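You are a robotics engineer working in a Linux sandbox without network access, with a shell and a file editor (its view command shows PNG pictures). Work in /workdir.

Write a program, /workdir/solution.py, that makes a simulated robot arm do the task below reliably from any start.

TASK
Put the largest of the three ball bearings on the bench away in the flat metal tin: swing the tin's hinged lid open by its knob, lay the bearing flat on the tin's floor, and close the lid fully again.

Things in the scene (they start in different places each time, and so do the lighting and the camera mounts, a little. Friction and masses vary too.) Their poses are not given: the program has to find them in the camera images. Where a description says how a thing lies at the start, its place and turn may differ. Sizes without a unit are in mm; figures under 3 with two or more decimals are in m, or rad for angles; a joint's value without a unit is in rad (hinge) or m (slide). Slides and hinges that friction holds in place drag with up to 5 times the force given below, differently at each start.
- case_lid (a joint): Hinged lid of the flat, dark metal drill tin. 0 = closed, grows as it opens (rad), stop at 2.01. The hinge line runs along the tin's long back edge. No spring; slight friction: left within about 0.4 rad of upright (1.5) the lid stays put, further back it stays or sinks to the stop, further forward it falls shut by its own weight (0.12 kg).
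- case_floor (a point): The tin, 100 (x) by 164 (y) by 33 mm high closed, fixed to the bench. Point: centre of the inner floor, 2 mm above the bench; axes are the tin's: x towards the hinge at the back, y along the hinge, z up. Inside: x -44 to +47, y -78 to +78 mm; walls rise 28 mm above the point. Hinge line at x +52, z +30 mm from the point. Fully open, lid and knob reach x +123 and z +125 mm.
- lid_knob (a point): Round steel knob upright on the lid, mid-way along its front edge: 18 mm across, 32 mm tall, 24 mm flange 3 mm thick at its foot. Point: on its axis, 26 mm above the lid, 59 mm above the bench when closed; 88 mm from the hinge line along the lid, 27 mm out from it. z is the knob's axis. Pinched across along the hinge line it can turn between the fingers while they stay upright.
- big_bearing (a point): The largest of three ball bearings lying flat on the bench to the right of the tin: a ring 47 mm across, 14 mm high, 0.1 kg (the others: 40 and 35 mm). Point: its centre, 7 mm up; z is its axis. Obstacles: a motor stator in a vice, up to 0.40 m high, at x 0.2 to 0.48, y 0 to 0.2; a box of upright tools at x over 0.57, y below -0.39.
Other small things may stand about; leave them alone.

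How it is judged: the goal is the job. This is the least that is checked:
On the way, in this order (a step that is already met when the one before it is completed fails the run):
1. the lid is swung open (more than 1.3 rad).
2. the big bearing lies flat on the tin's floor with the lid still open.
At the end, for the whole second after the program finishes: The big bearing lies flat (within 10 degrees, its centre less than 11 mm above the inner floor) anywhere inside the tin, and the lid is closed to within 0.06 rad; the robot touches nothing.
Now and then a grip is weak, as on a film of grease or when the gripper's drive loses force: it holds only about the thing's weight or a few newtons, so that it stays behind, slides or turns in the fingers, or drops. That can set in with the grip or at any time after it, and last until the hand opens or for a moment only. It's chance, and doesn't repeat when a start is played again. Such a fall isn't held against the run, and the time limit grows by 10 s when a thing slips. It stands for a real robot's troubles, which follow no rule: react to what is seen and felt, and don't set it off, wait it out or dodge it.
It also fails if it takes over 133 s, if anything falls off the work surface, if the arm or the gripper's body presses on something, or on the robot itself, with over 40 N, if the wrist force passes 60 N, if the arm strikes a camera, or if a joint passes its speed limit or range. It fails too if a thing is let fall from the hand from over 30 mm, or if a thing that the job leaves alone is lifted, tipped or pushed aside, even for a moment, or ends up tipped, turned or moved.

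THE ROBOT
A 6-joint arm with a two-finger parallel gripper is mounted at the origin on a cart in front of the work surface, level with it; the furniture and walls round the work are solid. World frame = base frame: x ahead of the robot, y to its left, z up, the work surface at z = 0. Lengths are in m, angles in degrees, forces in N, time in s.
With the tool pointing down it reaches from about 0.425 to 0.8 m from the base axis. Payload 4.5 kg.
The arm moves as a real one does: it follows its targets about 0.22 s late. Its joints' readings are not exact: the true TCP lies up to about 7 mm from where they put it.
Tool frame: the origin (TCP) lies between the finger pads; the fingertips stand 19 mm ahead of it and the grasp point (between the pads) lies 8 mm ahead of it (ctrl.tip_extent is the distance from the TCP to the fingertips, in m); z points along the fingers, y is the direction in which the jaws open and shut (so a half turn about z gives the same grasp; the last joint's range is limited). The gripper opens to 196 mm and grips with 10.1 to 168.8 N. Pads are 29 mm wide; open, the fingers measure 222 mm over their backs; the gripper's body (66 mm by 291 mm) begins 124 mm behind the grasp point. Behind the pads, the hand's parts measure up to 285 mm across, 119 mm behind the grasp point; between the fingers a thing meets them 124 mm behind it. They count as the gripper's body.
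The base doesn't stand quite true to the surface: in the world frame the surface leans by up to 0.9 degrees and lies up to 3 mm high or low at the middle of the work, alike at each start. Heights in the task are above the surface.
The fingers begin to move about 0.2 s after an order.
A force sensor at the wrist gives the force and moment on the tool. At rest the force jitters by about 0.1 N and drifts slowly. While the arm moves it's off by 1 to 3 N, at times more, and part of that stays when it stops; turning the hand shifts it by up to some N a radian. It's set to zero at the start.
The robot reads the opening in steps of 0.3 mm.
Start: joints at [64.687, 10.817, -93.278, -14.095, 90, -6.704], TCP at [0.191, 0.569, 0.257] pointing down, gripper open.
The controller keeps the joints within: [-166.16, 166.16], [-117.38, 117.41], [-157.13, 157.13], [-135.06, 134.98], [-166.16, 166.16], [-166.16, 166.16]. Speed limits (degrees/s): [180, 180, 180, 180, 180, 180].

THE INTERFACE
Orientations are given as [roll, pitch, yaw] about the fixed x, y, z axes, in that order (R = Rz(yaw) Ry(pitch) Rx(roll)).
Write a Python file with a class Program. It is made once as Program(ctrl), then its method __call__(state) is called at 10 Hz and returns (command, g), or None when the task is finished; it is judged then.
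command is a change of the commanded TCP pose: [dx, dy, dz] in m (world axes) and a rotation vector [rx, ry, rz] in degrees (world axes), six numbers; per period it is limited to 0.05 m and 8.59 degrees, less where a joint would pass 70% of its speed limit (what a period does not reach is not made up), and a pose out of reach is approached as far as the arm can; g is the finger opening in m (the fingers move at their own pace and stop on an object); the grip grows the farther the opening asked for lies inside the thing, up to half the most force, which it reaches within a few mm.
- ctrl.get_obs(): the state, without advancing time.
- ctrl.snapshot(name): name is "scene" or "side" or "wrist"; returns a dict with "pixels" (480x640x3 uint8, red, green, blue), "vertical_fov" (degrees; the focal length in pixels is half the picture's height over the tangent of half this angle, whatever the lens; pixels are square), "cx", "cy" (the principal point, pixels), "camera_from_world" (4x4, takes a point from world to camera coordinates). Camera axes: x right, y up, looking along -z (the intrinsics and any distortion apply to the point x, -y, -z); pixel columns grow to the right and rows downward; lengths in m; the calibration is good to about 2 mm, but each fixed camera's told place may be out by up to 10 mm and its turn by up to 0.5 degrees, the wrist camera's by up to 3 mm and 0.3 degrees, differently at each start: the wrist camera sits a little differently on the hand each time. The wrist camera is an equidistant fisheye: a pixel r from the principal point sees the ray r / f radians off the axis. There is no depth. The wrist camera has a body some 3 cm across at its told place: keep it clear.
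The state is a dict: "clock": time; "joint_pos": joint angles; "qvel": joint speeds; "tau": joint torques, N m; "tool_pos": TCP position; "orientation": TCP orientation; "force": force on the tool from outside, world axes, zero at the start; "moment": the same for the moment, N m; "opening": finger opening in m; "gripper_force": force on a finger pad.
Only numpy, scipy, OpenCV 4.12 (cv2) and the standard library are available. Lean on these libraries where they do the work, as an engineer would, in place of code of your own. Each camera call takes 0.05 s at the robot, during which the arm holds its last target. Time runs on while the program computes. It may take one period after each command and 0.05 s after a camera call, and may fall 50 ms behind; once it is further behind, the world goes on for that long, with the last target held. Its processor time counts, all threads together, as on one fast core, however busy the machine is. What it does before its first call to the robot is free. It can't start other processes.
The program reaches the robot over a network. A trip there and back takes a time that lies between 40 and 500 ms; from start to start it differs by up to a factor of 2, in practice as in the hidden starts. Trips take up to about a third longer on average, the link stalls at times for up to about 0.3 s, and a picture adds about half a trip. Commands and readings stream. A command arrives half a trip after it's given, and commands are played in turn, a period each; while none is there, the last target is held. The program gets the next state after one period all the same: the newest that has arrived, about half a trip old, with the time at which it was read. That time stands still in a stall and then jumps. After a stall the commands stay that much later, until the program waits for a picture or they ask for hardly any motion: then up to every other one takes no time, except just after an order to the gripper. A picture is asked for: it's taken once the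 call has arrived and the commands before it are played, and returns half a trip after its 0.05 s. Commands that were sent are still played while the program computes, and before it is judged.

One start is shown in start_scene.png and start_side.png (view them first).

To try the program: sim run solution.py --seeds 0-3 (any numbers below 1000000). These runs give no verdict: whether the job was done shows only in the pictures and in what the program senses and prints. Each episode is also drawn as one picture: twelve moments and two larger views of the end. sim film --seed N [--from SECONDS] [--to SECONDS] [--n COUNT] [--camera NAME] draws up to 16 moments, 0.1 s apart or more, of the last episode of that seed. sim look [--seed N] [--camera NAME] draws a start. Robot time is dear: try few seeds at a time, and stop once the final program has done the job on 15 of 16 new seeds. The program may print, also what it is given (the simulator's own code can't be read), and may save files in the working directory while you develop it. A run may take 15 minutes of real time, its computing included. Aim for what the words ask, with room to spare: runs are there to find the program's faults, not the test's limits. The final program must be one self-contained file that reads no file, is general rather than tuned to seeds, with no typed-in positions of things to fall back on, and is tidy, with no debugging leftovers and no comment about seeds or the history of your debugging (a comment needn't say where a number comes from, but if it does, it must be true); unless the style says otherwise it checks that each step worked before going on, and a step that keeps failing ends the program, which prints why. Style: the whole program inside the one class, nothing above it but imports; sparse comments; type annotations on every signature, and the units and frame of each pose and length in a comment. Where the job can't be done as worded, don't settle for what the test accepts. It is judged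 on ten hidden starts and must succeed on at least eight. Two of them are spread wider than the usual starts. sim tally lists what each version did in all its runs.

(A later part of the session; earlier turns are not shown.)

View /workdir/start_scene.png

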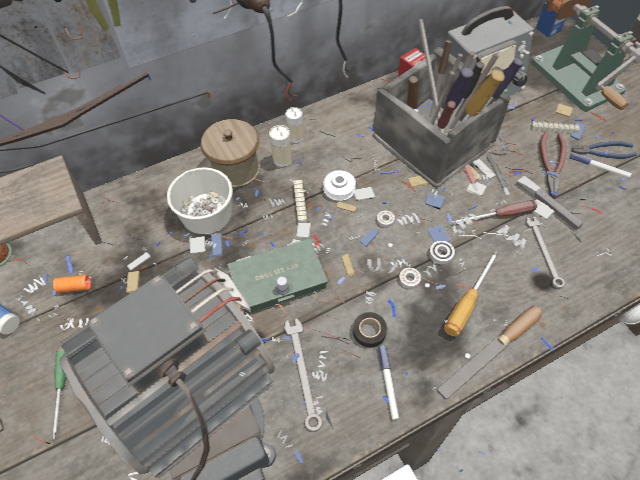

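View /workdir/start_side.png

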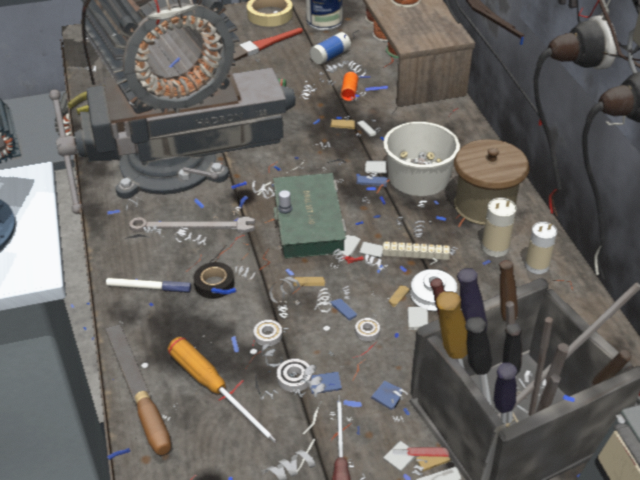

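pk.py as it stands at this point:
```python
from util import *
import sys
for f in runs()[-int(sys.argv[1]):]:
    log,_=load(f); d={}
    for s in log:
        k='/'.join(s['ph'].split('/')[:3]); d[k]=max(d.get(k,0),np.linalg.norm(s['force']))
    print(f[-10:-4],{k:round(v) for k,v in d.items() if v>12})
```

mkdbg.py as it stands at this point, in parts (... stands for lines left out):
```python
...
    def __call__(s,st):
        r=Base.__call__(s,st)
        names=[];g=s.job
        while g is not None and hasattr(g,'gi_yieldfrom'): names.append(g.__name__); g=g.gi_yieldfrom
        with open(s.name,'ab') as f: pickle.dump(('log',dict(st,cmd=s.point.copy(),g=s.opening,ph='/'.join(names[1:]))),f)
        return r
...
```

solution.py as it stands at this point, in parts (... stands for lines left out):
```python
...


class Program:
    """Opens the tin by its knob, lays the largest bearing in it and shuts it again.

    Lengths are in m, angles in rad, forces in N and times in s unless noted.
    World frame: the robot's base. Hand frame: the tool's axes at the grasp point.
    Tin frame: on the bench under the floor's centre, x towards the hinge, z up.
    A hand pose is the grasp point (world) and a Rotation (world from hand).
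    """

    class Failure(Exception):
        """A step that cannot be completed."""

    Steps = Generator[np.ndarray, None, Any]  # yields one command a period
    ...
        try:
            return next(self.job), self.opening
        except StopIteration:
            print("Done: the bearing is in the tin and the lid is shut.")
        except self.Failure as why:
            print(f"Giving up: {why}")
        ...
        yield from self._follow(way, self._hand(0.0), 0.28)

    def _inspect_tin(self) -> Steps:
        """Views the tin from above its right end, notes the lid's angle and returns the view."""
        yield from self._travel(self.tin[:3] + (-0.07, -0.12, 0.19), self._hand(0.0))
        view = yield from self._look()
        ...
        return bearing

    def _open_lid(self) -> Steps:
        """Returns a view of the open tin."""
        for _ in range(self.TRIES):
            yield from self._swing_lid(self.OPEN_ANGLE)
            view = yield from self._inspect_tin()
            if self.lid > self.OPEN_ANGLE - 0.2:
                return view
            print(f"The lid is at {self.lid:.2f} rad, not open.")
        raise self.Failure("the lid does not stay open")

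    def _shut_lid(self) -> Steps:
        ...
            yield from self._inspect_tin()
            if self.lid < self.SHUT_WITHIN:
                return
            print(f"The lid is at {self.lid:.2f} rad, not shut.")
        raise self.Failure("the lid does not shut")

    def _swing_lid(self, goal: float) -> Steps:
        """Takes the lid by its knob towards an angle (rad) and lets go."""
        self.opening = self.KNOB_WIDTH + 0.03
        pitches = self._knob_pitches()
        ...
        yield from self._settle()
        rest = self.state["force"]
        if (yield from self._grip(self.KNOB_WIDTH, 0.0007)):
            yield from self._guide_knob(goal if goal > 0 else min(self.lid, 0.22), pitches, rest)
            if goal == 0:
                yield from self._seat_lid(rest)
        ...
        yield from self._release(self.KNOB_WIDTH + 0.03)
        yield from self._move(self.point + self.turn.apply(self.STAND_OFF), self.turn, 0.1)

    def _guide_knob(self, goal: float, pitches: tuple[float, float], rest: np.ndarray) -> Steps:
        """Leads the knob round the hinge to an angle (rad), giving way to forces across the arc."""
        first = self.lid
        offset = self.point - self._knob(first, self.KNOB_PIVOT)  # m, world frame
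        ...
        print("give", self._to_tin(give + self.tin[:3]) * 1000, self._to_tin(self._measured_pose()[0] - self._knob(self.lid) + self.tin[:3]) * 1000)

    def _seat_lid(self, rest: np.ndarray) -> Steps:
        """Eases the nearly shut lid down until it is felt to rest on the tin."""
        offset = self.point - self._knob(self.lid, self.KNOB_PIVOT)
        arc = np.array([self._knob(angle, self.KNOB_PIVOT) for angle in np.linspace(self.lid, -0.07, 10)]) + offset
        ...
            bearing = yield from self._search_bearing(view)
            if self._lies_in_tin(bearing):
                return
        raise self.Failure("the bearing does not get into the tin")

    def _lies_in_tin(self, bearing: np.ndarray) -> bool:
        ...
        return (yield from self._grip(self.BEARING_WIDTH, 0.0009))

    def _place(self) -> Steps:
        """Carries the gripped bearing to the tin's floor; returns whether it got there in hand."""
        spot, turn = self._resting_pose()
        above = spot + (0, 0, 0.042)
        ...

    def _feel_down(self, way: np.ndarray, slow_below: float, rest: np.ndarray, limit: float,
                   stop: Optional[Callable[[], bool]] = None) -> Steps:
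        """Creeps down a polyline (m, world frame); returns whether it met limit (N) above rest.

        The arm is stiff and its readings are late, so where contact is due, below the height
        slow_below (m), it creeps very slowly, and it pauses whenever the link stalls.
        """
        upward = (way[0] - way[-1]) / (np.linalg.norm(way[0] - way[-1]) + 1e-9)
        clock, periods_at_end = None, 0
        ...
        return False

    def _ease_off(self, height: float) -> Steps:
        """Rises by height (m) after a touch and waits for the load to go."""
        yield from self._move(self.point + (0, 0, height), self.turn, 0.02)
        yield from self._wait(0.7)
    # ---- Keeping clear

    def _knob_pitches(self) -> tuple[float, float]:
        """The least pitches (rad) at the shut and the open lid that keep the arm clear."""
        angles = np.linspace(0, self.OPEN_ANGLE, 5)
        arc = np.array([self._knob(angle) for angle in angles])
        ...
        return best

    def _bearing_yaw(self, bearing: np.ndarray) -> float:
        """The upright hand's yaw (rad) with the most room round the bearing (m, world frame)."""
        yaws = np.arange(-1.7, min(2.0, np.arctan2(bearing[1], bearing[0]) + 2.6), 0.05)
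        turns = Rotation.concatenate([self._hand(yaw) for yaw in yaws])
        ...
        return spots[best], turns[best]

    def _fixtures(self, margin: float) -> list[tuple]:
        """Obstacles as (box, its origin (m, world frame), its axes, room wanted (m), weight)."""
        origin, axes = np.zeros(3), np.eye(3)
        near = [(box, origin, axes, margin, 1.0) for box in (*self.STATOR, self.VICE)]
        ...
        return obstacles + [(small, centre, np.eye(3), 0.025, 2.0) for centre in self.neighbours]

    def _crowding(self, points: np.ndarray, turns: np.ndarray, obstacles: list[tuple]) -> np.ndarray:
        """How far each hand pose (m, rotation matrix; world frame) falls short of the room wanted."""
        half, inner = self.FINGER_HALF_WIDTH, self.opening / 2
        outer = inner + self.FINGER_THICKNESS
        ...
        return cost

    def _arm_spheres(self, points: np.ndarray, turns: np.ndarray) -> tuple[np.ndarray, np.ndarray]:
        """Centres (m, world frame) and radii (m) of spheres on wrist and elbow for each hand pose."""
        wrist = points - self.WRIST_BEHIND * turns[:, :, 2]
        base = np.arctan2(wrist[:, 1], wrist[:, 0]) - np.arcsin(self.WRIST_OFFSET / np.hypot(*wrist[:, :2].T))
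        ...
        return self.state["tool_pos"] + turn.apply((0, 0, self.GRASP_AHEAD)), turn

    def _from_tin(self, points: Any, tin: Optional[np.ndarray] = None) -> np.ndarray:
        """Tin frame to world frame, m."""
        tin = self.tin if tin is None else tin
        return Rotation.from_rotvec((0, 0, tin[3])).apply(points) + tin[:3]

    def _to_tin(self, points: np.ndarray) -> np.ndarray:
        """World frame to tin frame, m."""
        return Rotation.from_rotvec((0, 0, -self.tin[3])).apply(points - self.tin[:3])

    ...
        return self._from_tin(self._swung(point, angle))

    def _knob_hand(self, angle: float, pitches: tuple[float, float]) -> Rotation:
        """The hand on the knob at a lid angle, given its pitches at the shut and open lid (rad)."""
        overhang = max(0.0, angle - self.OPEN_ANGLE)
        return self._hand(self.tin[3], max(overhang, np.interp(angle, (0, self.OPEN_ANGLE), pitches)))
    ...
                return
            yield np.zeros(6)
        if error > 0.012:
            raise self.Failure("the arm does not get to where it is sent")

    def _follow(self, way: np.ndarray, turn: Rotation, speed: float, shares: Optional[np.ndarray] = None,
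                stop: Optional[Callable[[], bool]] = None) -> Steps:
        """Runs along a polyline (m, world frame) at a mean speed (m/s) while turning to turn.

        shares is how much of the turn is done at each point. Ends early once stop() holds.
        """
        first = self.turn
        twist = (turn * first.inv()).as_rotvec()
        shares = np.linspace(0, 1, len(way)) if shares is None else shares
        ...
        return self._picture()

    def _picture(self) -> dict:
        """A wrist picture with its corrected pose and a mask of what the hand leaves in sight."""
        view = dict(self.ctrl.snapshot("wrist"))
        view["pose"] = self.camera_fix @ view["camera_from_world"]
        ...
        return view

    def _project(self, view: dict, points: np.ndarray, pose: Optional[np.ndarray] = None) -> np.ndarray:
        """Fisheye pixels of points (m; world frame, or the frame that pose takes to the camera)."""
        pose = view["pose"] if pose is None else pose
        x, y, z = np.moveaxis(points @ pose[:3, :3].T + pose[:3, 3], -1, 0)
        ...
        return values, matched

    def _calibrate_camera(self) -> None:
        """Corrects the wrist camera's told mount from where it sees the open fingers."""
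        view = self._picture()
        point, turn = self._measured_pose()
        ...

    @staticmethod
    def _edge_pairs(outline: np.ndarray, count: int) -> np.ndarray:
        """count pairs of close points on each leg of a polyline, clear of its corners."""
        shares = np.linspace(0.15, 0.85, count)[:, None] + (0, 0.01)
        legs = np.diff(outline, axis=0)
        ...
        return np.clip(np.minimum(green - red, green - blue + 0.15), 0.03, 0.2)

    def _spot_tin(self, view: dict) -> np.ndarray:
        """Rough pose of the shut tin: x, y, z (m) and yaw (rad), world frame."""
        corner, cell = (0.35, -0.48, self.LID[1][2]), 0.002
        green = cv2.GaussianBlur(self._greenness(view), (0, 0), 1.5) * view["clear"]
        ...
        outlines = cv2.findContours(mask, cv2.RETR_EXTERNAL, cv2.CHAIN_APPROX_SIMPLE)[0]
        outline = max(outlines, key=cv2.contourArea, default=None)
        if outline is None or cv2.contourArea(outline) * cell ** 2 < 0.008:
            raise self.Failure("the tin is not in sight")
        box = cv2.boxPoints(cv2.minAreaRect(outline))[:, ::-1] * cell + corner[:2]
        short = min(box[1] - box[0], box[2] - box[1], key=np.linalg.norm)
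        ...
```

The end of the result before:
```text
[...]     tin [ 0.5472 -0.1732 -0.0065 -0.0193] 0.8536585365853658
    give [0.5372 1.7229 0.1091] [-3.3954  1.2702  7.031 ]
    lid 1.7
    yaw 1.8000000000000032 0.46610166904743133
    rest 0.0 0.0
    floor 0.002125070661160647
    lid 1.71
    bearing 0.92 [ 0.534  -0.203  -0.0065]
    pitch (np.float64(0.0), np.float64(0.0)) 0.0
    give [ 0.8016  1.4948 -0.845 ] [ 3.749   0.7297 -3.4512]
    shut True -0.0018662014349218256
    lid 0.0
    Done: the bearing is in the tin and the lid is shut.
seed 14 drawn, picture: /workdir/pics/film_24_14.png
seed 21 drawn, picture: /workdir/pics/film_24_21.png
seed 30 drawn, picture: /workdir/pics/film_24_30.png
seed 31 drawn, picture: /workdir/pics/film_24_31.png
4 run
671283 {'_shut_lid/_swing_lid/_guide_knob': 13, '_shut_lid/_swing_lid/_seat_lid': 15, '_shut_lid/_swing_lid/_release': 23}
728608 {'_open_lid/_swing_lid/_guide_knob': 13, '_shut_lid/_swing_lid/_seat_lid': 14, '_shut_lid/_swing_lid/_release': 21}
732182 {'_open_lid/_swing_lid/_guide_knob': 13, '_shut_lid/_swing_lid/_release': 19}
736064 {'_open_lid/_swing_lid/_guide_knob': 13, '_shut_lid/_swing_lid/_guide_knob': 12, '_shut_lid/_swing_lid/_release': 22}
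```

```bash
cd /workdir; cat > solution.py <<'E'
import itertools
from typing import Any, Callable, Generator, Optional

import cv2
import numpy as np
from scipy.ndimage import map_coordinates
from scipy.optimize import least_squares
from scipy.spatial.transform import Rotation


class Program:
    """Opens the tin by its knob, lays the largest bearing in it and shuts it again.

    Lengths are in m, angles in rad, forces in N and times in s unless noted.
    World frame: the robot's base. Hand frame: the tool's axes at the grasp point.
    Tin frame: on the bench under the floor's centre, x towards the hinge, z up.
    A hand pose is a point (the grasp point, m, world frame) and a turn (world from hand).
    Boxes are given by their low and high corners.
    """

    class Failure(Exception):
        """A step that cannot be completed."""

    Steps = Generator[np.ndarray, None, Any]  # yields one command a period

    PERIOD = 0.1
    TRIES = 4

    # The hand, m, hand frame.
    GRASP_AHEAD = 0.008  # of the TCP
    TIP_AHEAD = 0.011
    STAND_OFF = (0.0, 0.0, -0.045)
    FULLY_OPEN = 0.196
    FINGER_HALF_WIDTH = 0.0135
    FINGER_THICKNESS = 0.013
    BODY = ((-0.033, -0.146, -0.22), (0.033, 0.146, -0.119))
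    CAMERA_EDGE = (0.095, 0.0, -0.22)

    # The arm's lengths, m.
    WRIST_BEHIND = 0.307  # the grasp point, along the tool's axis
    WRIST_OFFSET = 0.07  # left of the base axis
    WRIST_LINK, FOREARM, UPPER_ARM = 0.2245, 0.311, 0.374
    SHOULDER_HEIGHT = 0.264
    WRIST_RADIUS, ELBOW_RADIUS = 0.042, 0.07
    ELBOW_WIDTH = 0.15  # left of the forearm
    LEAST_REACH = 0.43

    # Fixed obstacles, m, world frame.
    STATOR = (((0.2, 0.0, 0.0), (0.48, 0.2, 0.31)),
              ((0.25, 0.0, 0.0), (0.445, 0.2, 0.365)),
              ((0.28, 0.03, 0.0), (0.41, 0.2, 0.40)))
    VICE = ((0.2, 0.03, 0.0), (0.555, 0.15, 0.135))
    TOOL_BOX = ((0.55, -0.8, 0.0), (0.9, -0.47, 0.30))
    TOOL_ZONE = ((0.57, -0.8, 0.0), (0.9, -0.39, 0.30))  # avoided where there is a choice

    # Hand points on the way round the stator and for viewing the bench, m, world frame.
    ENTRY = ((0.27, 0.55, 0.43), (0.55, 0.33, 0.45), (0.62, 0.05, 0.45), (0.56, -0.17, 0.38))
    OVERVIEWS = ((0.44, -0.27, 0.27), (0.41, -0.35, 0.2), (0.45, -0.18, 0.2))

    # The plan of the bench that is searched: corner and cell (m, world frame), cells in x and y.
    PLAN_CORNER, PLAN_CELL, PLAN_SHAPE = (0.28, -0.58), 0.001, (440, 640)

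    # The tin, m, tin frame, lid shut.
    BASE = ((-0.046, -0.080, 0.0), (0.049, 0.080, 0.030))
    LID = ((-0.049, -0.082, 0.026), (0.051, 0.082, 0.033))
    INSIDE = ((-0.044, -0.078), (0.047, 0.078))
    FLOOR = 0.002
    BARE_FLOOR = (-0.012, -0.030)  # as far from the drills as the fingers have room
    HINGE = (0.052, 0.0, 0.032)
    KNOB = (-0.036, 0.0, 0.059)
    KNOB_PIVOT = (-0.036, 0.0, 0.0545)  # about which it turns between the pads
    KNOB_BOX = ((-0.045, -0.009, 0.033), (-0.027, 0.009, 0.065))
    KNOB_WIDTH = 0.018

    # Lid angles, rad.
    SHUT_WITHIN, NEARLY_SHUT, OPEN_ENOUGH, OPEN_ANGLE, STOP_ANGLE = 0.035, 0.22, 1.5, 1.7, 2.01

    # Bearings, m. Circles on the top face are (radius, +1 if brighter inside it else -1).
    BEARING_WIDTH = 0.047
    BEARING_HEIGHT = 0.014
    BEARING_GRASP = 0.017  # the grasp point's height above its foot
    BIG_CIRCLES = ((0.0235, 1), (0.0188, -1), (0.0147, 1), (0.010, -1))
    SMALL_CIRCLES = (((0.020, 1), (0.0085, -1)), ((0.0175, 1), (0.0075, -1)))
    SMALL_BOX = ((-0.017, -0.017, 0.0), (0.017, 0.017, 0.012))  # about a small one's foot

    def __init__(self, ctrl: Any) -> None:
        self.ctrl = ctrl
        self.state = ctrl.get_obs()
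        self.point, self.turn = self._measured_pose()  # commanded hand pose
        self.opening = self.FULLY_OPEN  # commanded, m
        self.gripping = False
        self.camera_fix = np.eye(4)  # true camera frame from told camera frame, m
        self.camera_from_hand = np.eye(4)  # m
        self.tin = np.zeros(4)  # x, y, z (m) and yaw (rad), world frame
        self.lid = 0.0  # rad
        self.neighbours: list[np.ndarray] = []  # the other rings' feet, m, world frame
        self.room = np.zeros(self.PLAN_SHAPE)  # distance to the nearest bulky thing on the plan, m
        self.blocked_yaws: list[float] = []  # rad, world frame
        self.job = self._job()

    def __call__(self, state: dict) -> Optional[tuple[np.ndarray, float]]:
        if state["clock"] > self.state["clock"] and max(state["gripper_force"], self.state["gripper_force"]) < 0.2:
            self.gripping = False
        self.state = state
        try:
            return next(self.job), self.opening
        except StopIteration:
            print("Done: the bearing is in the tin and the lid is shut.")
        except self.Failure as why:
            print(f"Giving up: {why}.")
        return None

    # ---- The job

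    def _job(self) -> Steps:
        self._calibrate_camera()
        yield from self._enter()
        view = yield from self._look()
        self.tin = self._spot_tin(view)
        self._fit_tin(view)
        bearing = yield from self._search_bearing(view)
        yield from self._open_lid()
        yield from self._stow_bearing(bearing)
        yield from self._shut_lid()

    def _enter(self) -> Steps:
        way = np.array([self.point, *self.ENTRY, self.OVERVIEWS[0]])
        for _ in range(3):  # cut the corners
            cut = np.stack([0.75 * way[:-1] + 0.25 * way[1:], 0.25 * way[:-1] + 0.75 * way[1:]], 1)
            way = np.vstack([way[0], cut.reshape(-1, 3), way[-1]])
        yield from self._follow(way, self._hand(0.0), 0.28)

    def _inspect_tin(self) -> Steps:
        """Views the tin from above its right end, notes the lid's angle and returns the view."""
        yield from self._travel(self.tin[:3] + (-0.07, -0.12, 0.21), self._hand(0.0))
        view = yield from self._look()
        self._measure_lid(view)
        return view

    def _search_bearing(self, view: dict) -> Steps:
        """Returns the big bearing's foot (m, world frame), looking round if view does not show it."""
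        bearing = self._find_bearing(view)
        for place in self.OVERVIEWS:
            if bearing is None:
                self.opening = self.FULLY_OPEN
                yield from self._travel(np.array(place), self._hand(0.0))
                bearing = self._find_bearing((yield from self._look()))
        if bearing is None:
            raise self.Failure("the big bearing is nowhere to be seen lying flat")
        return bearing

    def _open_lid(self) -> Steps:
        """Returns a view of the open tin."""
        for _ in range(self.TRIES):
            yield from self._swing_lid(self.OPEN_ANGLE)
            view = yield from self._inspect_tin()
            if self.lid > self.OPEN_ENOUGH:
                return view
            print(f"The lid is at {self.lid:.2f} rad, not open.")
        raise self.Failure("the lid does not stay open")

    def _stow_bearing(self, bearing: np.ndarray) -> Steps:
        """Moves the bearing from its foot (m, world frame) until it is seen lying in the tin."""
        for _ in range(self.TRIES):
            if not (yield from self._pick(bearing)):
                print("No firm grip on the bearing.")
            elif not (yield from self._place()):
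                print("The bearing slipped out of the fingers.")
            yield from self._release(self.BEARING_WIDTH + 0.007)
            clear = max(self.point[2], self.tin[2] + 0.07)
            yield from self._move(np.r_[self.point[:2], clear], self.turn, 0.1)
            view = yield from self._inspect_tin()
            if self.lid < self.OPEN_ENOUGH - 0.05:
                view = yield from self._open_lid()
            bearing = yield from self._search_bearing(view)
            low, high = self.INSIDE
            place = self._to_tin(bearing)[:2]
            if np.all(place > low) and np.all(place < high):
                return
        raise self.Failure("the bearing does not get into the tin")

    def _shut_lid(self) -> Steps:
        for _ in range(self.TRIES):
            yield from self._swing_lid(0.0)
            yield from self._inspect_tin()
            if self.lid < self.SHUT_WITHIN:
                return
            print(f"The lid is at {self.lid:.2f} rad, not shut.")
        raise self.Failure("the lid does not shut")

    # ---- Handling the lid

    def _swing_lid(self, goal: float) -> Steps:
        """Takes the lid by its knob towards an angle (rad) and lets go."""
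        shutting = goal < self.SHUT_WITHIN
        self.opening = self.KNOB_WIDTH + 0.03
        pitches = self._knob_pitches()
        turn = self._knob_hand(self.lid, pitches)
        yield from self._travel(self._knob(self.lid) + turn.apply(self.STAND_OFF), turn)
        if self.lid < self.SHUT_WITHIN:
            self._fit_tin((yield from self._look()))
        yield from self._settle()
        grasp = self._knob(self.lid) + (0, 0, 0.002 * shutting)  # the pads sink as the lid shuts
        yield from self._move(grasp, self._knob_hand(self.lid, pitches), 0.06)
        yield from self._settle()
        rest = self.state["force"]
        if (yield from self._grip(self.KNOB_WIDTH, 0.0007)):
            yield from self._guide_knob(min(self.lid, self.NEARLY_SHUT) if shutting else goal, pitches, rest)
        if shutting and self.gripping:
            yield from self._seat_lid(rest)
        if not self.gripping:
            print("No firm grip on the knob.")
        yield from self._release(self.KNOB_WIDTH + 0.03)
        yield from self._move(self.point + self.turn.apply(self.STAND_OFF), self.turn, 0.1)

    def _guide_knob(self, goal: float, pitches: tuple[float, float], rest: np.ndarray) -> Steps:
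        """Leads the knob round the hinge to an angle (rad), giving way to forces across the arc."""
        first = self.lid
        offset = self.point - self._knob(first, self.KNOB_PIVOT)  # m, world frame
        give = np.zeros(3)  # m, world frame
        hinge_axis = self._from_tin((0, 1, 0)) - self.tin[:3]
        count = int(abs(goal - first) / 0.4 / self.PERIOD) + 2
        for step in range(1, count + 1):
            if not self.gripping:
                break
            self.lid = first + (goal - first) * self._eased(step / count)
            radial = self._measured_pose()[0] - self._from_tin(self.HINGE)
            tangent = np.cross(radial / np.linalg.norm(radial), hinge_axis)
            push = self.state["force"] - rest
            push -= tangent * (push @ tangent)
            give = np.clip(give + 0.00012 * self.PERIOD * push, -0.006, 0.006)
            point = self._knob(self.lid, self.KNOB_PIVOT) + offset + give
            yield self._command(point, self._knob_hand(self.lid, pitches))
        yield from self._settle()

    def _seat_lid(self, rest: np.ndarray) -> Steps:
        """Eases the nearly shut lid down until it is felt to rest on the tin."""
        offset = self.point - self._knob(self.lid, self.KNOB_PIVOT)  # m, world frame
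        arc = np.array([self._knob(angle, self.KNOB_PIVOT) for angle in np.linspace(self.lid, -0.07, 10)])
        slow_below = (self._knob(0.025, self.KNOB_PIVOT) + offset)[2]
        yield from self._feel_down(arc + offset, slow_below, rest, 7.0, holding=True)
        self.lid = 0.0

    # ---- Handling the bearing

    def _pick(self, bearing: np.ndarray) -> Steps:
        """Grips the bearing whose foot is given (m, world frame); returns whether it is held."""
        self.opening = self.BEARING_WIDTH + 0.016
        yaw = self._bearing_yaw(bearing)
        yield from self._travel(bearing + (0, 0, 0.055), self._hand(yaw))
        bearing = self._fit_bearing((yield from self._look()), bearing)
        if bearing is None:
            return False
        grasp = bearing + (0, 0, self.BEARING_GRASP)
        yield from self._settle()
        rest = self.state["force"]
        yield from self._move(grasp + (0, 0, 0.013), self.turn, 0.06)
        yield from self._settle()
        if (yield from self._feel_down(np.array([self.point, grasp]), grasp[2] + 0.001, rest, 4.0)):
            yield from self._ease_off(0.003)
        if self.point[2] > grasp[2] + 0.006:
            self.blocked_yaws.append(yaw)
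            return False
        return (yield from self._grip(self.BEARING_WIDTH, 0.0009))

    def _place(self) -> Steps:
        """Carries the gripped bearing to the tin's floor; returns whether it got there in hand."""
        spot, turn = self._resting_pose()
        above = spot + (0, 0, 0.042)
        yield from self._move(np.r_[self.point[:2], above[2]], self.turn, 0.08, holding=True)
        yield from self._travel(above, turn, holding=True)
        yield from self._settle()
        rest = self.state["force"]
        yield from self._move(spot + (0, 0, 0.013), turn, 0.05, holding=True)
        yield from self._settle()
        way = np.array([self.point, spot - (0, 0, 0.006)])
        if (yield from self._feel_down(way, spot[2] + 0.003, rest, 3.0, holding=True)):
            yield from self._ease_off(0.001)
        return self.gripping

    # ---- Fingers and touch

    def _grip(self, width: float, squeeze: float) -> Steps:
        """Closes to squeeze inside a thing's width (both m); returns whether it holds it firmly."""
        self.opening = width - squeeze
        for _ in range(25):
            yield np.zeros(6)
            if self.state["gripper_force"] > 7 and abs(self.state["opening"] - width) < 0.003:
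                self.gripping = True
                yield from self._wait(0.2)
                break
        return self.gripping

    def _release(self, opening: float) -> Steps:
        """Opens the fingers to opening (m)."""
        self.opening, self.gripping = opening, False
        for _ in range(20):
            yield np.zeros(6)
            if self.state["opening"] > opening - 0.003:
                return
        raise self.Failure("the fingers do not open")

    def _feel_down(self, way: np.ndarray, slow_below: float, rest: np.ndarray, limit: float,
                   holding: bool = False) -> Steps:
        """Creeps down a polyline (m, world frame); returns whether it met limit (N) above rest.

        The arm is stiff and its readings are late, so where contact is due, below the height
        slow_below (m, world frame), it creeps very slowly, and it pauses when the link stalls.
        """
        upward = (way[0] - way[-1]) / (np.linalg.norm(way[0] - way[-1]) + 1e-9)
        clock, periods_at_end = None, 0
        while periods_at_end < 8 and (self.gripping or not holding):
            if (self.state["force"] - rest) @ upward > limit:
                yield self._command(np.r_[self.point[:2], self._measured_pose()[0][2] - 0.0005], self.turn)
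                return True
            speed = 0.0013 if self.point[2] < slow_below else 0.0045
            level = self.point[2] - (speed * self.PERIOD if self.state["clock"] != clock else 0.0)
            clock = self.state["clock"]
            periods_at_end += level <= way[-1, 2] + 1e-9
            point = np.array([np.interp(level, way[::-1, 2], axis[::-1]) for axis in way.T])
            yield self._command(point, self.turn)
        return False

    def _ease_off(self, height: float) -> Steps:
        """Rises by height (m) after a touch and waits for the load to go."""
        yield from self._move(self.point + (0, 0, height), self.turn, 0.02)
        yield from self._wait(0.7)

    # ---- Motion

    def _command(self, point: np.ndarray, turn: Rotation) -> np.ndarray:
        """The command (m and degrees, world axes) that makes this the commanded hand pose."""
        tcp = (0, 0, -self.GRASP_AHEAD)  # m, hand frame
        shift = point + turn.apply(tcp) - self.point - self.turn.apply(tcp)
        twist = (turn * self.turn.inv()).as_rotvec(degrees=True)
        self.point, self.turn = np.array(point), turn
        return np.r_[shift, twist]

    def _wait(self, seconds: float) -> Steps:
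        for _ in range(round(seconds / self.PERIOD)):
            yield np.zeros(6)

    def _settle(self) -> Steps:
        for _ in range(30):
            error = np.linalg.norm(self._measured_pose()[0] - self.point)
            if error < 0.004 and np.abs(self.state["qvel"]).max() < 0.6:
                return
            yield np.zeros(6)
        if error > 0.012:
            raise self.Failure("the arm does not get to where it is sent")

    @staticmethod
    def _eased(share: float) -> float:
        return (1 - np.cos(np.pi * share)) / 2

    def _follow(self, way: np.ndarray, turn: Rotation, speed: float, shares: Optional[np.ndarray] = None,
                holding: bool = False) -> Steps:
        """Runs along a polyline (m, world frame) at a mean speed (m/s) while turning to turn.

        shares is how much of the turning is done at each point. When holding, a lost grip stops it.
        Up to 0.28 m/s every command stays within a period's limits.
        """
        first = self.turn
        twist = (turn * first.inv()).as_rotvec()
        shares = np.linspace(0, 1, len(way)) if shares is None else shares
        legs = np.diff(np.c_[way, 0.32 * np.linalg.norm(twist) * shares], axis=0)
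        along = np.r_[0, np.cumsum(np.linalg.norm(legs, axis=1) + 1e-9)]
        count = int(max(along[-1] / speed, np.sqrt(along[-1] / 0.15)) / self.PERIOD) + 1
        for step in range(1, count + 1):
            if holding and not self.gripping:
                return
            done = along[-1] * self._eased(step / count)
            *point, share = [np.interp(done, along, axis) for axis in (*way.T, shares)]
            yield self._command(np.array(point), Rotation.from_rotvec(share * twist) * first)

    def _move(self, point: np.ndarray, turn: Rotation, speed: float, holding: bool = False) -> Steps:
        """Moves straight to a hand pose (m, world frame) at a mean speed (m/s)."""
        yield from self._follow(np.array([self.point, point]), turn, speed, holding=holding)

    def _travel(self, point: np.ndarray, turn: Rotation, holding: bool = False) -> Steps:
        """Moves to a hand pose (m, world frame) on the clearest of a family of Bezier curves."""
        u = np.linspace(0, 1, 17)
        blend = np.c_[(1 - u) ** 2, 2 * u * (1 - u), u ** 2]
        twist = (turn * self.turn.inv()).as_rotvec()
        obstacles = self._obstacles()
        # Shifts of the middle control point (m, world frame) and its share of the turning.
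        detours = np.array(list(itertools.product(
            (0, -0.08, -0.16, 0.08), (0, -0.1, 0.1), (0, 0.08, 0.18), (0.5, 0, 1))))
        prices = 3 * np.linalg.norm(detours[:, :3], axis=1) + 0.1 * np.abs(detours[:, 3] - 0.5)
        least, best = np.inf, None
        for index in np.argsort(prices):
            if prices[index] >= least:
                break
            way = blend @ (self.point, (self.point + point) / 2 + detours[index, :3], point)
            shares = blend @ (0, detours[index, 3], 1)
            turns = Rotation.from_rotvec(shares[:, None] * twist) * self.turn
            cost = prices[index] + self._crowding(way, turns.as_matrix(), obstacles).sum()
            cost += 100 * np.maximum(self.LEAST_REACH - np.hypot(*way[:, :2].T), 0).sum()
            if cost < least:
                least, best = cost, (way, shares)
        yield from self._follow(best[0], turn, 0.22, best[1], holding)

    # ---- Keeping clear

    def _knob_pitches(self) -> tuple[float, float]:
        """The least pitches (rad) at the shut and the open lid that keep the arm clear."""
        angles = np.linspace(0, self.OPEN_ANGLE, 5)
        arc = np.array([self._knob(angle) for angle in angles])

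        def cost(pitches: tuple[float, float]) -> float:
            turns = np.array([self._knob_hand(angle, pitches).as_matrix() for angle in angles])
            points = np.vstack([arc, arc + turns @ self.STAND_OFF])
            crowding = self._crowding(points, np.vstack([turns, turns]), self._fixtures(0.02))
            return crowding.sum() + 0.1 * sum(pitches)

        return min(itertools.product(np.arange(0, 0.75, 0.1), np.arange(0, 0.45, 0.1)), key=cost)

    def _bearing_yaw(self, bearing: np.ndarray) -> float:
        """The upright hand's yaw (rad) with the most room round the bearing (m, world frame)."""
        last_joint_limit = np.arctan2(bearing[1], bearing[0]) + 2.6
        yaws = np.arange(-1.7, min(2.0, last_joint_limit), 0.05)
        turns = Rotation.concatenate([self._hand(yaw) for yaw in yaws])
        costs = self._crowding(bearing[None] + (0, 0, self.TIP_AHEAD), turns.as_matrix(), self._obstacles())
        for side in (1, -1):
            fingers = bearing + turns.apply((0, side * (self.opening + self.FINGER_THICKNESS) / 2, 0))
            cells = (fingers[:, :2] - self.PLAN_CORNER) / self.PLAN_CELL
            room = map_coordinates(self.room, cells.T, order=1, mode="nearest")
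            costs += 0.2 * np.maximum(1 - room / 0.018, 0) ** 2
        for blocked in self.blocked_yaws:
            costs += np.abs(np.sin(yaws - blocked)) < 0.4
        return float(yaws[np.argmin(costs + 0.03 * np.abs(yaws - self.tin[3]))])

    def _resting_pose(self) -> tuple[np.ndarray, Rotation]:
        """The hand pose (m, world frame) that lays the bearing down, leaning off the stator if need be."""
        rolls = np.arange(0, 0.21, 0.02)
        allowance = np.outer(rolls, (0, self.BASE[1][2] / 2, self.BEARING_WIDTH / 2))  # m, tin frame
        spots = self._from_tin((*self.BARE_FLOOR, self.FLOOR + self.BEARING_GRASP) + allowance)
        turns = Rotation.concatenate([self._hand(self.tin[3], roll=roll) for roll in rolls])
        best = int(np.argmin(self._crowding(spots, turns.as_matrix(), self._fixtures(0.012)) + rolls))
        return spots[best], turns[best]

    def _fixtures(self, margin: float) -> list[tuple]:
        """Obstacles as (box, its origin (m, world frame), its axes, room wanted (m), weight)."""
        origin, axes = np.zeros(3), np.eye(3)
        near = [(box, origin, axes, margin, 1.0) for box in (*self.STATOR, self.VICE)]
        return near + [(self.TOOL_BOX, origin, axes, 0.03, 1.0), (self.TOOL_ZONE, origin, axes, 0.03, 0.05)]

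    def _obstacles(self) -> list[tuple]:
        """The fixtures, the tin's lid, knob and walls, and the other rings."""
        yaw = Rotation.from_rotvec((0, 0, self.tin[3]))
        lid_origin = self._from_tin(self._swung((0, 0, 0), self.lid))
        lid_axes = (yaw * Rotation.from_rotvec((0, self.lid, 0))).as_matrix()
        obstacles = self._fixtures(0.02)
        obstacles += [(box, lid_origin, lid_axes, 0.015, 1.0) for box in (self.LID, self.KNOB_BOX)]
        for axis, end in itertools.product((0, 1), (0, 1)):
            wall = np.array(self.BASE)
            wall[1 - end, axis] = self.INSIDE[end][axis]
            obstacles.append((wall, self.tin[:3], yaw.as_matrix(), 0.01, 1.0))
        return obstacles + [(self.SMALL_BOX, foot, np.eye(3), 0.025, 2.0) for foot in self.neighbours]

    def _crowding(self, points: np.ndarray, turns: np.ndarray, obstacles: list[tuple]) -> np.ndarray:
        """How far each hand pose (m, rotation matrix; world frame) falls short of the room wanted."""
        half, inner = self.FINGER_HALF_WIDTH, self.opening / 2
        outer = inner + self.FINGER_THICKNESS
        (x0, y0, z0), (x1, y1, z1) = self.BODY
        skin = np.array([  # m, hand frame
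            *itertools.product((-half, half), (-outer, -inner, inner, outer), (self.TIP_AHEAD, -0.01)),
            *itertools.product((-half, half), (-outer, outer), (-0.035, -0.06, -0.09)),
            *itertools.product((x0, x1), np.linspace(y0, y1, 9), (z0, z1)),
            self.CAMERA_EDGE])
        arm, radii = self._arm_spheres(points, turns)
        samples = np.concatenate([points[:, None] + skin @ turns.transpose(0, 2, 1), arm], axis=1)
        radii = np.r_[np.zeros(len(skin)), radii]
        cost = np.zeros(len(samples))
        for box, origin, axes, margin, weight in obstacles:
            low, high = np.array(box)
            local = axes.T @ (samples.reshape(-1, 3) - origin).T
            outside = np.maximum(low[:, None] - local, local - high[:, None])
            distance = np.linalg.norm(np.maximum(outside, 0), axis=0) + np.minimum(outside.max(0), 0)
            gap = (distance.reshape(len(samples), -1) - radii).min(1)
            cost += weight * np.maximum(1 - gap / margin, 0) ** 2
        return cost

    def _arm_spheres(self, points: np.ndarray, turns: np.ndarray) -> tuple[np.ndarray, np.ndarray]:
        """Centres (m, world frame) and radii (m) of spheres on wrist and elbow for each hand pose."""
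        wrist = points - self.WRIST_BEHIND * turns[:, :, 2]
        base = np.arctan2(wrist[:, 1], wrist[:, 0]) - np.arcsin(self.WRIST_OFFSET / np.hypot(*wrist[:, :2].T))
        ahead = np.c_[np.cos(base), np.sin(base), 0 * base]
        left = np.cross((0, 0, 1), ahead)
        link = np.cross(turns[:, :, 2], left)
        link *= self.WRIST_LINK / np.linalg.norm(link, axis=1, keepdims=True)
        out, up = np.sum((wrist - link) * ahead, axis=1), (wrist - link)[:, 2] - self.SHOULDER_HEIGHT
        span = np.hypot(out, up)
        cosine = (self.UPPER_ARM ** 2 + span ** 2 - self.FOREARM ** 2) / (2 * self.UPPER_ARM * span)
        rise = (np.arctan2(up, out) + np.arccos(np.clip(cosine, -1, 1)))[:, None]
        elbow = self.UPPER_ARM * (np.cos(rise) * ahead + np.sin(rise) * (0, 0, 1)) + (0, 0, self.SHOULDER_HEIGHT)
        centres = [wrist - share * link for share in np.linspace(0, 1.1, 5)]
        centres += [elbow + share * self.ELBOW_WIDTH * left for share in (0, 0.5, 1)]
        return np.stack(centres, axis=1), np.repeat((self.WRIST_RADIUS, self.ELBOW_RADIUS), (5, 3))

    # ---- Frames

    @staticmethod
    def _hand(yaw: float, pitch: float = 0.0, roll: float = 0.0) -> Rotation:
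        """Hand pointing down; pitch leans its top ahead and roll to the right; rad, world frame."""
        return Rotation.from_euler("ZYX", (yaw, pitch, np.pi + roll))

    def _knob_hand(self, angle: float, pitches: tuple[float, float]) -> Rotation:
        """The hand on the knob at a lid angle, given its pitches at the shut and open lid (rad)."""
        overhang = max(0.0, angle - self.OPEN_ANGLE)
        return self._hand(self.tin[3], max(overhang, np.interp(angle, (0, self.OPEN_ANGLE), pitches)))

    def _measured_pose(self) -> tuple[np.ndarray, Rotation]:
        """The hand pose as last read; m, world frame."""
        turn = Rotation.from_euler("xyz", self.state["orientation"], degrees=True)
        return self.state["tool_pos"] + turn.apply((0, 0, self.GRASP_AHEAD)), turn

    def _from_tin(self, points: Any, tin: Optional[np.ndarray] = None) -> np.ndarray:
        """Tin frame to world frame, m."""
        tin = self.tin if tin is None else tin
        return Rotation.from_rotvec((0, 0, tin[3])).apply(points) + tin[:3]

    def _to_tin(self, points: np.ndarray) -> np.ndarray:
        """World frame to tin frame, m."""
        return Rotation.from_rotvec((0, 0, -self.tin[3])).apply(points - self.tin[:3])

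    def _swung(self, points: Any, angle: float) -> np.ndarray:
        """Where points of the shut lid are at a lid angle (rad); m, tin frame."""
        return Rotation.from_rotvec((0, angle, 0)).apply(np.subtract(points, self.HINGE)) + self.HINGE

    def _knob(self, angle: float, point: Any = KNOB) -> np.ndarray:
        """Where a point of the knob (m, tin frame) is at a lid angle (rad); m, world frame."""
        return self._from_tin(self._swung(point, angle))

    def _tin_corners(self, angle: float) -> np.ndarray:
        """Eight corners of the tin's base, then eight of its lid at an angle (rad); m, tin frame."""
        return np.vstack([self._corners(self.BASE), self._swung(self._corners(self.LID), angle)])

    @staticmethod
    def _corners(box: Any) -> np.ndarray:
        return np.array(list(itertools.product(*zip(*box))))

    @staticmethod
    def _matrix(point: np.ndarray, turn: Rotation) -> np.ndarray:
        pose = np.eye(4)
        pose[:3, :3], pose[:3, 3] = turn.as_matrix(), point
        return pose

    # ---- The wrist camera

    def _look(self) -> Steps:
        yield from self._wait(0.4)
        return self._picture()

    def _picture(self) -> dict:
        """A wrist picture with its corrected pose and a mask of what the hand leaves in sight."""
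        view = dict(self.ctrl.snapshot("wrist"))
        view["pose"] = self.camera_fix @ view["camera_from_world"]  # camera from world, m
        view["focal"] = view["pixels"].shape[0] / 2 / np.tan(np.radians(view["vertical_fov"]) / 2)
        view["grey"] = view["pixels"].mean(-1, dtype=np.float32)
        view["log"] = np.log(view["pixels"].astype(np.float32) + 8)
        view["clear"] = self._unhidden(view, self.ctrl.get_obs()["opening"])
        return view

    @staticmethod
    def _project(view: dict, points: np.ndarray, pose: Optional[np.ndarray] = None) -> np.ndarray:
        """Fisheye pixels of points (m; world frame, or the frame that pose takes to the camera)."""
        pose = view["pose"] if pose is None else pose
        x, y, z = np.moveaxis(points @ pose[:3, :3].T + pose[:3, 3], -1, 0)
        off_axis = np.hypot(x, y) + 1e-12
        scale = view["focal"] * np.arctan2(off_axis, -z) / off_axis
        return np.stack([view["cx"] + scale * x, view["cy"] - scale * y], -1)

    def _unhidden(self, view: dict, opening: float) -> np.ndarray:
        """1 where neither the hand's body nor its fingers, at an opening (m), block the view."""
        height, width = view["grey"].shape
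        hidden = np.zeros((height, width), np.uint8)
        half = self.FINGER_HALF_WIDTH
        for side in (1, -1):
            finger = ((-half, side * opening / 2, self.BODY[1][2]),  # m, hand frame
                      (half, side * (opening / 2 + self.FINGER_THICKNESS), self.TIP_AHEAD))
            pixels = self._project(view, self._corners(finger), self.camera_from_hand)
            cv2.fillConvexPoly(hidden, cv2.convexHull(pixels.astype(np.int32)), 1)
        rail = np.linspace((0.015, 0.15, -0.112), (0.015, -0.15, -0.112), 15)  # m, hand frame
        edge = self._project(view, rail, self.camera_from_hand)
        edge = edge[np.argsort(edge[:, 0])]
        hidden[np.arange(height)[:, None] > np.interp(np.arange(width), *edge.T)] = 1
        return (cv2.dilate(hidden, np.ones((7, 7), np.uint8)) == 0).astype(np.float32)

    def _plan(self, view: dict, image: np.ndarray, height: float) -> np.ndarray:
        """Resamples an image onto the plan of the bench at a height (m, world frame)."""
        x, y = np.indices(self.PLAN_SHAPE) * self.PLAN_CELL
        points = np.stack([x, y, 0 * x], -1) + (*self.PLAN_CORNER, height)
        return cv2.remap(image, self._project(view, points).astype(np.float32), None, cv2.INTER_LINEAR)

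    def _calibrate_camera(self) -> None:
        """Corrects the wrist camera's told mount from where it sees the open fingers."""
        view = self._picture()
        told = view["camera_from_world"] @ self._matrix(*self._measured_pose())  # camera from hand, m
        half, tip = self.FINGER_HALF_WIDTH, self.TIP_AHEAD
        inner = self.state["opening"] / 2
        outer = inner + self.FINGER_THICKNESS
        outline = np.array([(half, outer, -0.07), (half, outer, tip), (half, inner, tip),  # m, hand frame
                            (-half, inner, tip), (-half, inner, -0.025)])
        edges = np.vstack([self._edge_pairs(outline, 10), self._edge_pairs(outline[::-1] * (1, -1, 1), 10)])

        def fix(values: np.ndarray) -> np.ndarray:
            return self._matrix(values[:3], Rotation.from_rotvec(values[3:]))

        def model(values: np.ndarray) -> np.ndarray:
            return self._project(view, edges, fix(values) @ told)

        values, matched = self._fit_edges(view["grey"], np.ones_like(view["grey"]), model, np.zeros(6),
                                          np.full(6, 0.002), (9, 4, 2), 10.0)
        if matched > 0.6:
            self.camera_fix = fix(values)
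        else:
            print("The fingers are not seen well; using the camera's told mount.")
        self.camera_from_hand = self.camera_fix @ told

    @staticmethod
    def _edge_pairs(outline: np.ndarray, count: int) -> np.ndarray:
        """count pairs of close points on each leg of a polyline, clear of its corners."""
        shares = np.linspace(0.15, 0.85, count)[:, None] + (0, 0.01)
        pairs = outline[:-1, None, None] + shares[..., None] * np.diff(outline, axis=0)[:, None, None]
        return pairs.reshape(-1, 2, outline.shape[1])

    @staticmethod
    def _fit_edges(image: np.ndarray, clear: np.ndarray, model: Callable[[np.ndarray], np.ndarray],
                   start: np.ndarray, spread: Any, reaches: tuple[int, ...],
                   contrast: float) -> tuple[np.ndarray, float]:
        """Fits a model's edges to steps in an image; returns its values and the share of edges matched.

        model(values) gives pairs of pixels along edges, with the brighter side on the right going
        from the first to the second. spread is how far each value may be expected to lie from
        start, and reaches are how far each round looks for an edge, in pixels.
        """
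        values, matched = np.array(start, float), 0.0
        for reach in reaches:
            pairs = model(values)
            tangent = pairs[:, 1] - pairs[:, 0]
            tangent /= np.linalg.norm(tangent, axis=1, keepdims=True) + 1e-12
            normal = tangent[:, ::-1] * (-1, 1)
            offsets = np.arange(-reach - 1, reach + 1.1, 0.5)
            probes = (pairs[:, None, None, 0] + offsets[:, None, None] * normal[:, None, None]
                      + np.arange(-1, 2)[:, None] * tangent[:, None, None])
            profile = map_coordinates(image, (probes[..., 1], probes[..., 0]), order=1).mean(-1)
            seen = map_coordinates(clear, pairs[:, 0, ::-1].T, order=0) > 0
            rise, offsets = profile[:, 4:] - profile[:, :-4], offsets[2:-2]
            peak = np.argmax(rise * (1 - 0.3 * (offsets / reach) ** 2), axis=1)
            height = rise[np.arange(len(rise)), peak]
            good = seen & (height > contrast)
            if good.sum() < 2 * len(values) + 4:
                return values, 0.0
            near_peak = np.abs(offsets - offsets[peak, None]) <= 1.5
            weight = (np.maximum(rise - height[:, None] / 2, 0) * near_peak)[good]
            found = pairs[good, 0] + (weight @ offsets / weight.sum(1))[:, None] * normal[good]

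            def misfit(trial: np.ndarray) -> np.ndarray:
                across = np.sum((model(trial)[good, 0] - found) * normal[good], axis=1)
                return np.r_[across, 0.5 * (trial - start) / spread]

            fit = least_squares(misfit, values, loss="cauchy", f_scale=max(0.5, reach / 5),
                                x_scale=spread, max_nfev=8)
            values = fit.x
            matched = np.sum(np.abs(fit.fun[:good.sum()]) < 1.2) / seen.sum()
        return values, matched

    # ---- Seeing the tin

    @staticmethod
    def _greenness(view: dict) -> np.ndarray:
        """About 0.15 on the tin's paint and 0.03 on the bench, in light or shadow."""
        balanced = view["log"] - np.median(view["log"][:240:4, ::4], axis=(0, 1))
        red, green, blue = np.moveaxis(balanced, -1, 0)
        return np.clip(np.minimum(green - red, green - blue + 0.15), 0.03, 0.2)

    def _spot_tin(self, view: dict) -> np.ndarray:
        """Rough pose of the shut tin: x, y, z (m) and yaw (rad), world frame."""
        green = cv2.GaussianBlur(self._greenness(view), (0, 0), 1.5) * view["clear"]
        mask = np.uint8(self._plan(view, green, self.LID[1][2]) > 0.095)
        mask = cv2.morphologyEx(mask, cv2.MORPH_OPEN, np.ones((9, 9), np.uint8))
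        outlines = cv2.findContours(mask, cv2.RETR_EXTERNAL, cv2.CHAIN_APPROX_SIMPLE)[0]
        outline = max(outlines, key=cv2.contourArea, default=None)
        if outline is None or cv2.contourArea(outline) * self.PLAN_CELL ** 2 < 0.008:
            raise self.Failure("the tin is not in sight")
        box = cv2.boxPoints(cv2.minAreaRect(outline))[:, ::-1] * self.PLAN_CELL + self.PLAN_CORNER
        short = min(box[1] - box[0], box[2] - box[1], key=np.linalg.norm)
        return np.r_[box.mean(0), 0.0, np.arctan(short[1] / short[0])]

    def _fit_tin(self, view: dict) -> None:
        """Refines the shut tin's pose from its outline."""
        corners = self._tin_corners(0.0)
        pixels = np.float32(self._project(view, self._from_tin(corners)))
        ring = cv2.convexHull(pixels, clockwise=False, returnPoints=False).ravel()
        edges = self._edge_pairs(corners[np.r_[ring, ring[0]]], 24)
        edges = edges[np.linalg.norm(edges[:, 1] - edges[:, 0], axis=1) > 0.0005]  # the long legs only

        def model(values: np.ndarray) -> np.ndarray:
            return self._project(view, self._from_tin(edges.reshape(-1, 3), values)).reshape(-1, 2, 2)

        self.tin, matched = self._fit_edges(self._greenness(view), view["clear"], model, self.tin,
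                                            (0.01, 0.01, 0.005, 0.1), (12, 5, 3), 0.04)
        if matched < 0.35:
            raise self.Failure("the tin's outline is not seen well enough")

    def _measure_lid(self, view: dict) -> None:
        """Sets the lid's angle to the one at which the tin best covers what is green."""
        green = (np.clip(self._greenness(view), 0.05, 0.13) - 0.09) * view["clear"]

        def cover(angle: float) -> float:
            pixels = self._project(view, self._from_tin(self._tin_corners(angle)))
            mask = np.zeros(green.shape, np.uint8)
            for box in pixels[:8], pixels[8:]:
                cv2.fillConvexPoly(mask, cv2.convexHull(np.int32(box * 16)), 1, shift=4)
            return cv2.mean(green, mask)[0] * cv2.countNonZero(mask)

        rough = max(np.arange(0, self.STOP_ANGLE + 0.04, 0.04), key=cover)
        fine = max(rough + np.arange(-0.04, 0.045, 0.01), key=cover)
        self.lid = float(np.clip(fine, 0, self.STOP_ANGLE))

    # ---- Seeing the bearings

    def _find_bearing(self, view: dict) -> Optional[np.ndarray]:
        """The big bearing's foot (m, world frame) if it is seen lying flat; notes what lies round it."""
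        layers = np.dstack([view["log"].mean(-1), view["clear"]])
        shade, clear = cv2.split(self._plan(view, layers, self.tin[2] + self.BEARING_HEIGHT))
        bright = np.uint8(shade > np.median(shade[clear > 0]) + 0.45)
        bulky = cv2.morphologyEx(bright, cv2.MORPH_OPEN, np.ones((13, 13), np.uint8))
        self.room = cv2.distanceTransform(1 - bulky, cv2.DIST_L2, 3) * self.PLAN_CELL

        slope = np.stack([cv2.Sobel(shade, cv2.CV_32F, *order) for order in ((0, 1), (1, 0))]) / 8
        slope *= clear / np.hypot(np.hypot(*slope), 0.05)
        offsets = np.mgrid[-27:28, -27:28] * self.PLAN_CELL
        radius = np.hypot(*offsets) + 1e-9
        free = np.ones(self.PLAN_SHAPE, np.float32)

        def match(circles: tuple) -> np.ndarray:
            rings = [sign * np.exp(-((radius - size) / 0.0008) ** 2) for size, sign in circles]
            kernel = -sum(rings) / np.abs(rings).sum() * offsets / radius
            return sum(cv2.filter2D(part, -1, np.float32(weights)) for part, weights in zip(slope, kernel))

        def take_peak(scores: np.ndarray) -> tuple[float, np.ndarray]:
            _, score, _, (column, row) = cv2.minMaxLoc(scores * free)
            cv2.circle(free, (column, row), 30, 0, -1)
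            return score, np.r_[np.multiply((row, column), self.PLAN_CELL) + self.PLAN_CORNER, self.tin[2]]

        best, foot = take_peak(match(self.BIG_CIRCLES))
        bearing = self._fit_bearing(view, foot) if best > 0.35 else None
        if bearing is not None and not self.neighbours:
            small = np.maximum(*map(match, self.SMALL_CIRCLES))
            peaks = [take_peak(small) for _ in range(5)]
            self.neighbours = [place for score, place in peaks if score > 0.42]
        return bearing

    def _fit_bearing(self, view: dict, foot: np.ndarray) -> Optional[np.ndarray]:
        """Refines the big bearing's foot (m, world frame); None if it does not lie flat there."""
        angles = np.linspace(0, 2 * np.pi, 36, endpoint=False)[:, None]
        circles = []  # m, about the foot
        for size, sign in self.BIG_CIRCLES:
            around = angles - (0, 0.01 * sign)
            circles.append(np.dstack([size * np.cos(around), size * np.sin(around), 0 * around]))
        edges = np.vstack(circles) + (0, 0, self.BEARING_HEIGHT)

        def model(values: np.ndarray) -> np.ndarray:
            return self._project(view, edges + values)

        foot, matched = self._fit_edges(view["grey"], view["clear"], model, foot,
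                                        (0.005, 0.005, 0.004), (5, 3, 2), 12.0)
        return foot if matched > 0.55 else None
E
cat > x_log.py <<'E'
    def _measure_lid(s,v):
        Base._measure_lid(s,v); print('%.1f lid %.2f'%(s.state['clock'],s.lid))
    def _fit_tin(s,v):
        Base._fit_tin(s,v); print('tin',s.tin)
    def _find_bearing(s,v):
        b=Base._find_bearing(s,v); print('bearing',b, None if b is None else s._to_tin(b)); return b
E
cat x_log.py - > x_slip.py <<'E'
    def _plan_faults(s):
        # chosen per start from the tin's place
        k=int(abs(s.tin[1])*20)
        return {1:[('open',0.7),('carry',0.2),('shut',1.0)],2:[('open',1.3),('lift',0),('shut',0.4)],3:[('carry',0.09),('shut',1.5)],4:[('lower',0),('open',0.35)]}.get(k,[])
    _orig=__call__
    faults=None; weak=False
    def __call__(s,st):
        r=Program._orig(s,st)
        if r is None or not s.tin.any(): return r
        if s.faults is None: s.faults=s._plan_faults()
        names=[];g=s.job
        while g is not None and hasattr(g,'gi_yieldfrom'): names.append(g.__name__); g=g.gi_yieldfrom
        if s.weak and '_release' in names: s.weak=False
        for f in list(s.faults):
            k,v=f; d=np.linalg.norm(s._to_tin(s.point)[:2]-s.BARE_FLOOR)
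            hit={'open':'_open_lid' in names and '_guide_knob' in names and s.lid>v,'shut':'_shut_lid' in names and '_guide_knob' in names and s.lid<v,
                 'carry':'_place' in names and '_travel' in names and d<v,'lift':'_place' in names,'lower':'_place' in names and '_move' in names and d<0.01}[k]
            if hit and not s.weak: s.weak=True; s.faults.remove(f); print('%.1f FAULT'%st['clock'],f)
        return (r[0],r[1]+0.0013) if s.weak else r
E
python3 mkdbg.py x_slip.py; sim run dbg.py --seeds 1,2,30,31; python3 pk.py 4
```

```text
seed 1: stopped at 93.12 s: the force at the wrist passed 60 N (93.12 s, 0.38 s of it while the program computed)
  peaks (forces smoothed over 0.04 s; joint_speed as a share of its limit): {'wrist_N': 61.16, 'joint_speed': 0.3}
  printed:
    /workdir/d/run_1799220232270782.pkl
    tin [ 0.5743 -0.0708 -0.0116  0.172 ]
    bearing [ 0.4479 -0.2434 -0.0079] [-0.1541 -0.1484  0.0037]
    tin [ 0.5723 -0.0739 -0.006   0.171 ]
    13.9 FAULT ('open', 0.7)
    No firm grip on the knob.
    20.1 lid 1.37
    The lid is at 1.37 rad, not open.
    31.0 lid 1.71
    41.0 FAULT ('carry', 0.2)
    The bearing slipped out of the fingers.
    45.4 lid 1.71
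    bearing None None
    bearing [ 0.4532 -0.2485 -0.0064] [-0.1471 -0.1518 -0.0004]
    71.1 lid 1.71
    bearing [ 0.565  -0.1022 -0.0061] [-0.012  -0.0267 -0.0001]
    78.8 FAULT ('shut', 1.0)
seed 2: ran (92.99 s, 0.34 s of it while the program computed)
  peaks (forces smoothed over 0.04 s; joint_speed as a share of its limit): {'wrist_N': 22.81, 'joint_speed': 0.23}
  printed:
    /workdir/d/run_1799220232270702.pkl
    tin [ 0.5408 -0.1264 -0.0101 -0.1703]
    bearing [ 0.5228 -0.3008 -0.0064] [ 0.0118 -0.175   0.0036]
    tin [ 0.5395 -0.127  -0.006  -0.1705]
    14.1 FAULT ('open', 1.3)
    No firm grip on the knob.
    18.8 lid 1.34
    The lid is at 1.34 rad, not open.
    28.6 lid 1.70
    37.6 FAULT ('lift', 0)
    The bearing slipped out of the fingers.
    42.1 lid 1.70
    bearing [ 0.5218 -0.2995 -0.0061] [ 0.0118 -0.173  -0.0002]
    64.5 lid 1.70
    bearing [ 0.5228 -0.1543 -0.0054] [-0.0118 -0.0297  0.0006]
    72.7 FAULT ('shut', 0.4)
    No firm grip on the knob.
    76.8 lid 0.31
    The lid is at 0.31 rad, not shut.
    91.0 lid 0.00
    Done: the bearing is in the tin and the lid is shut.
seed 30: ran (62.82 s, 0.25 s of it while the program computed)
  peaks (forces smoothed over 0.04 s; joint_speed as a share of its limit): {'wrist_N': 18.42, 'joint_speed': 0.27}
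  printed:
    /workdir/d/run_1799220232274179.pkl
    tin [ 0.4745 -0.2251 -0.0064  0.0302]
    bearing [ 0.4136 -0.4256 -0.0065] [-0.0669 -0.1986 -0.0001]
    tin [ 0.4736 -0.2251 -0.0055  0.0307]
    11.8 FAULT ('open', 0.35)
    No firm grip on the knob.
    16.5 lid 0.45
    The lid is at 0.45 rad, not open.
    27.8 lid 1.65
    38.7 FAULT ('lower', 0)
    The bearing slipped out of the fingers.
    42.8 lid 1.65
    bearing [ 0.4645 -0.2487 -0.0055] [-0.0098 -0.0233  0.    ]
    61.0 lid 0.00
    Done: the bearing is in the tin and the lid is shut.
seed 31: ran (85.8 s, 0.47 s of it while the program computed)
  peaks (forces smoothed over 0.04 s; joint_speed as a share of its limit): {'wrist_N': 13.94, 'joint_speed': 0.36}
  printed:
    /workdir/d/run_1799220232269781.pkl
    tin [ 0.548  -0.1734 -0.0099 -0.0245]
    bearing [ 0.5664 -0.411  -0.0041] [ 0.0243 -0.237   0.0058]
    tin [ 0.5472 -0.1732 -0.0067 -0.0193]
    19.4 lid 1.70
    32.2 FAULT ('carry', 0.09)
    The bearing slipped out of the fingers.
    37.1 lid 1.70
    bearing [ 0.5166 -0.2881 -0.006 ] [-0.0284 -0.1155  0.0007]
    60.2 lid 1.70
    bearing [ 0.5346 -0.2028 -0.0067] [-0.0121 -0.0298 -0.0001]
    66.5 FAULT ('shut', 1.5)
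    83.7 lid 0.00
    Done: the bearing is in the tin and the lid is shut.
seed 1 drawn, picture: /workdir/pics/film_28_1.png
seed 2 drawn, picture: /workdir/pics/film_28_2.png
seed 30 drawn, picture: /workdir/pics/film_28_30.png
seed 31 drawn, picture: /workdir/pics/film_28_31.png
4 run
269781 {'_open_lid/_swing_lid/_guide_knob': 14}
270702 {'_open_lid/_swing_lid/_guide_knob': 12, '_shut_lid/_swing_lid/_release': 23, '_shut_lid/_swing_lid/_seat_lid': 14}
270782 {}
274179 {'_shut_lid/_swing_lid/_release': 18}
```

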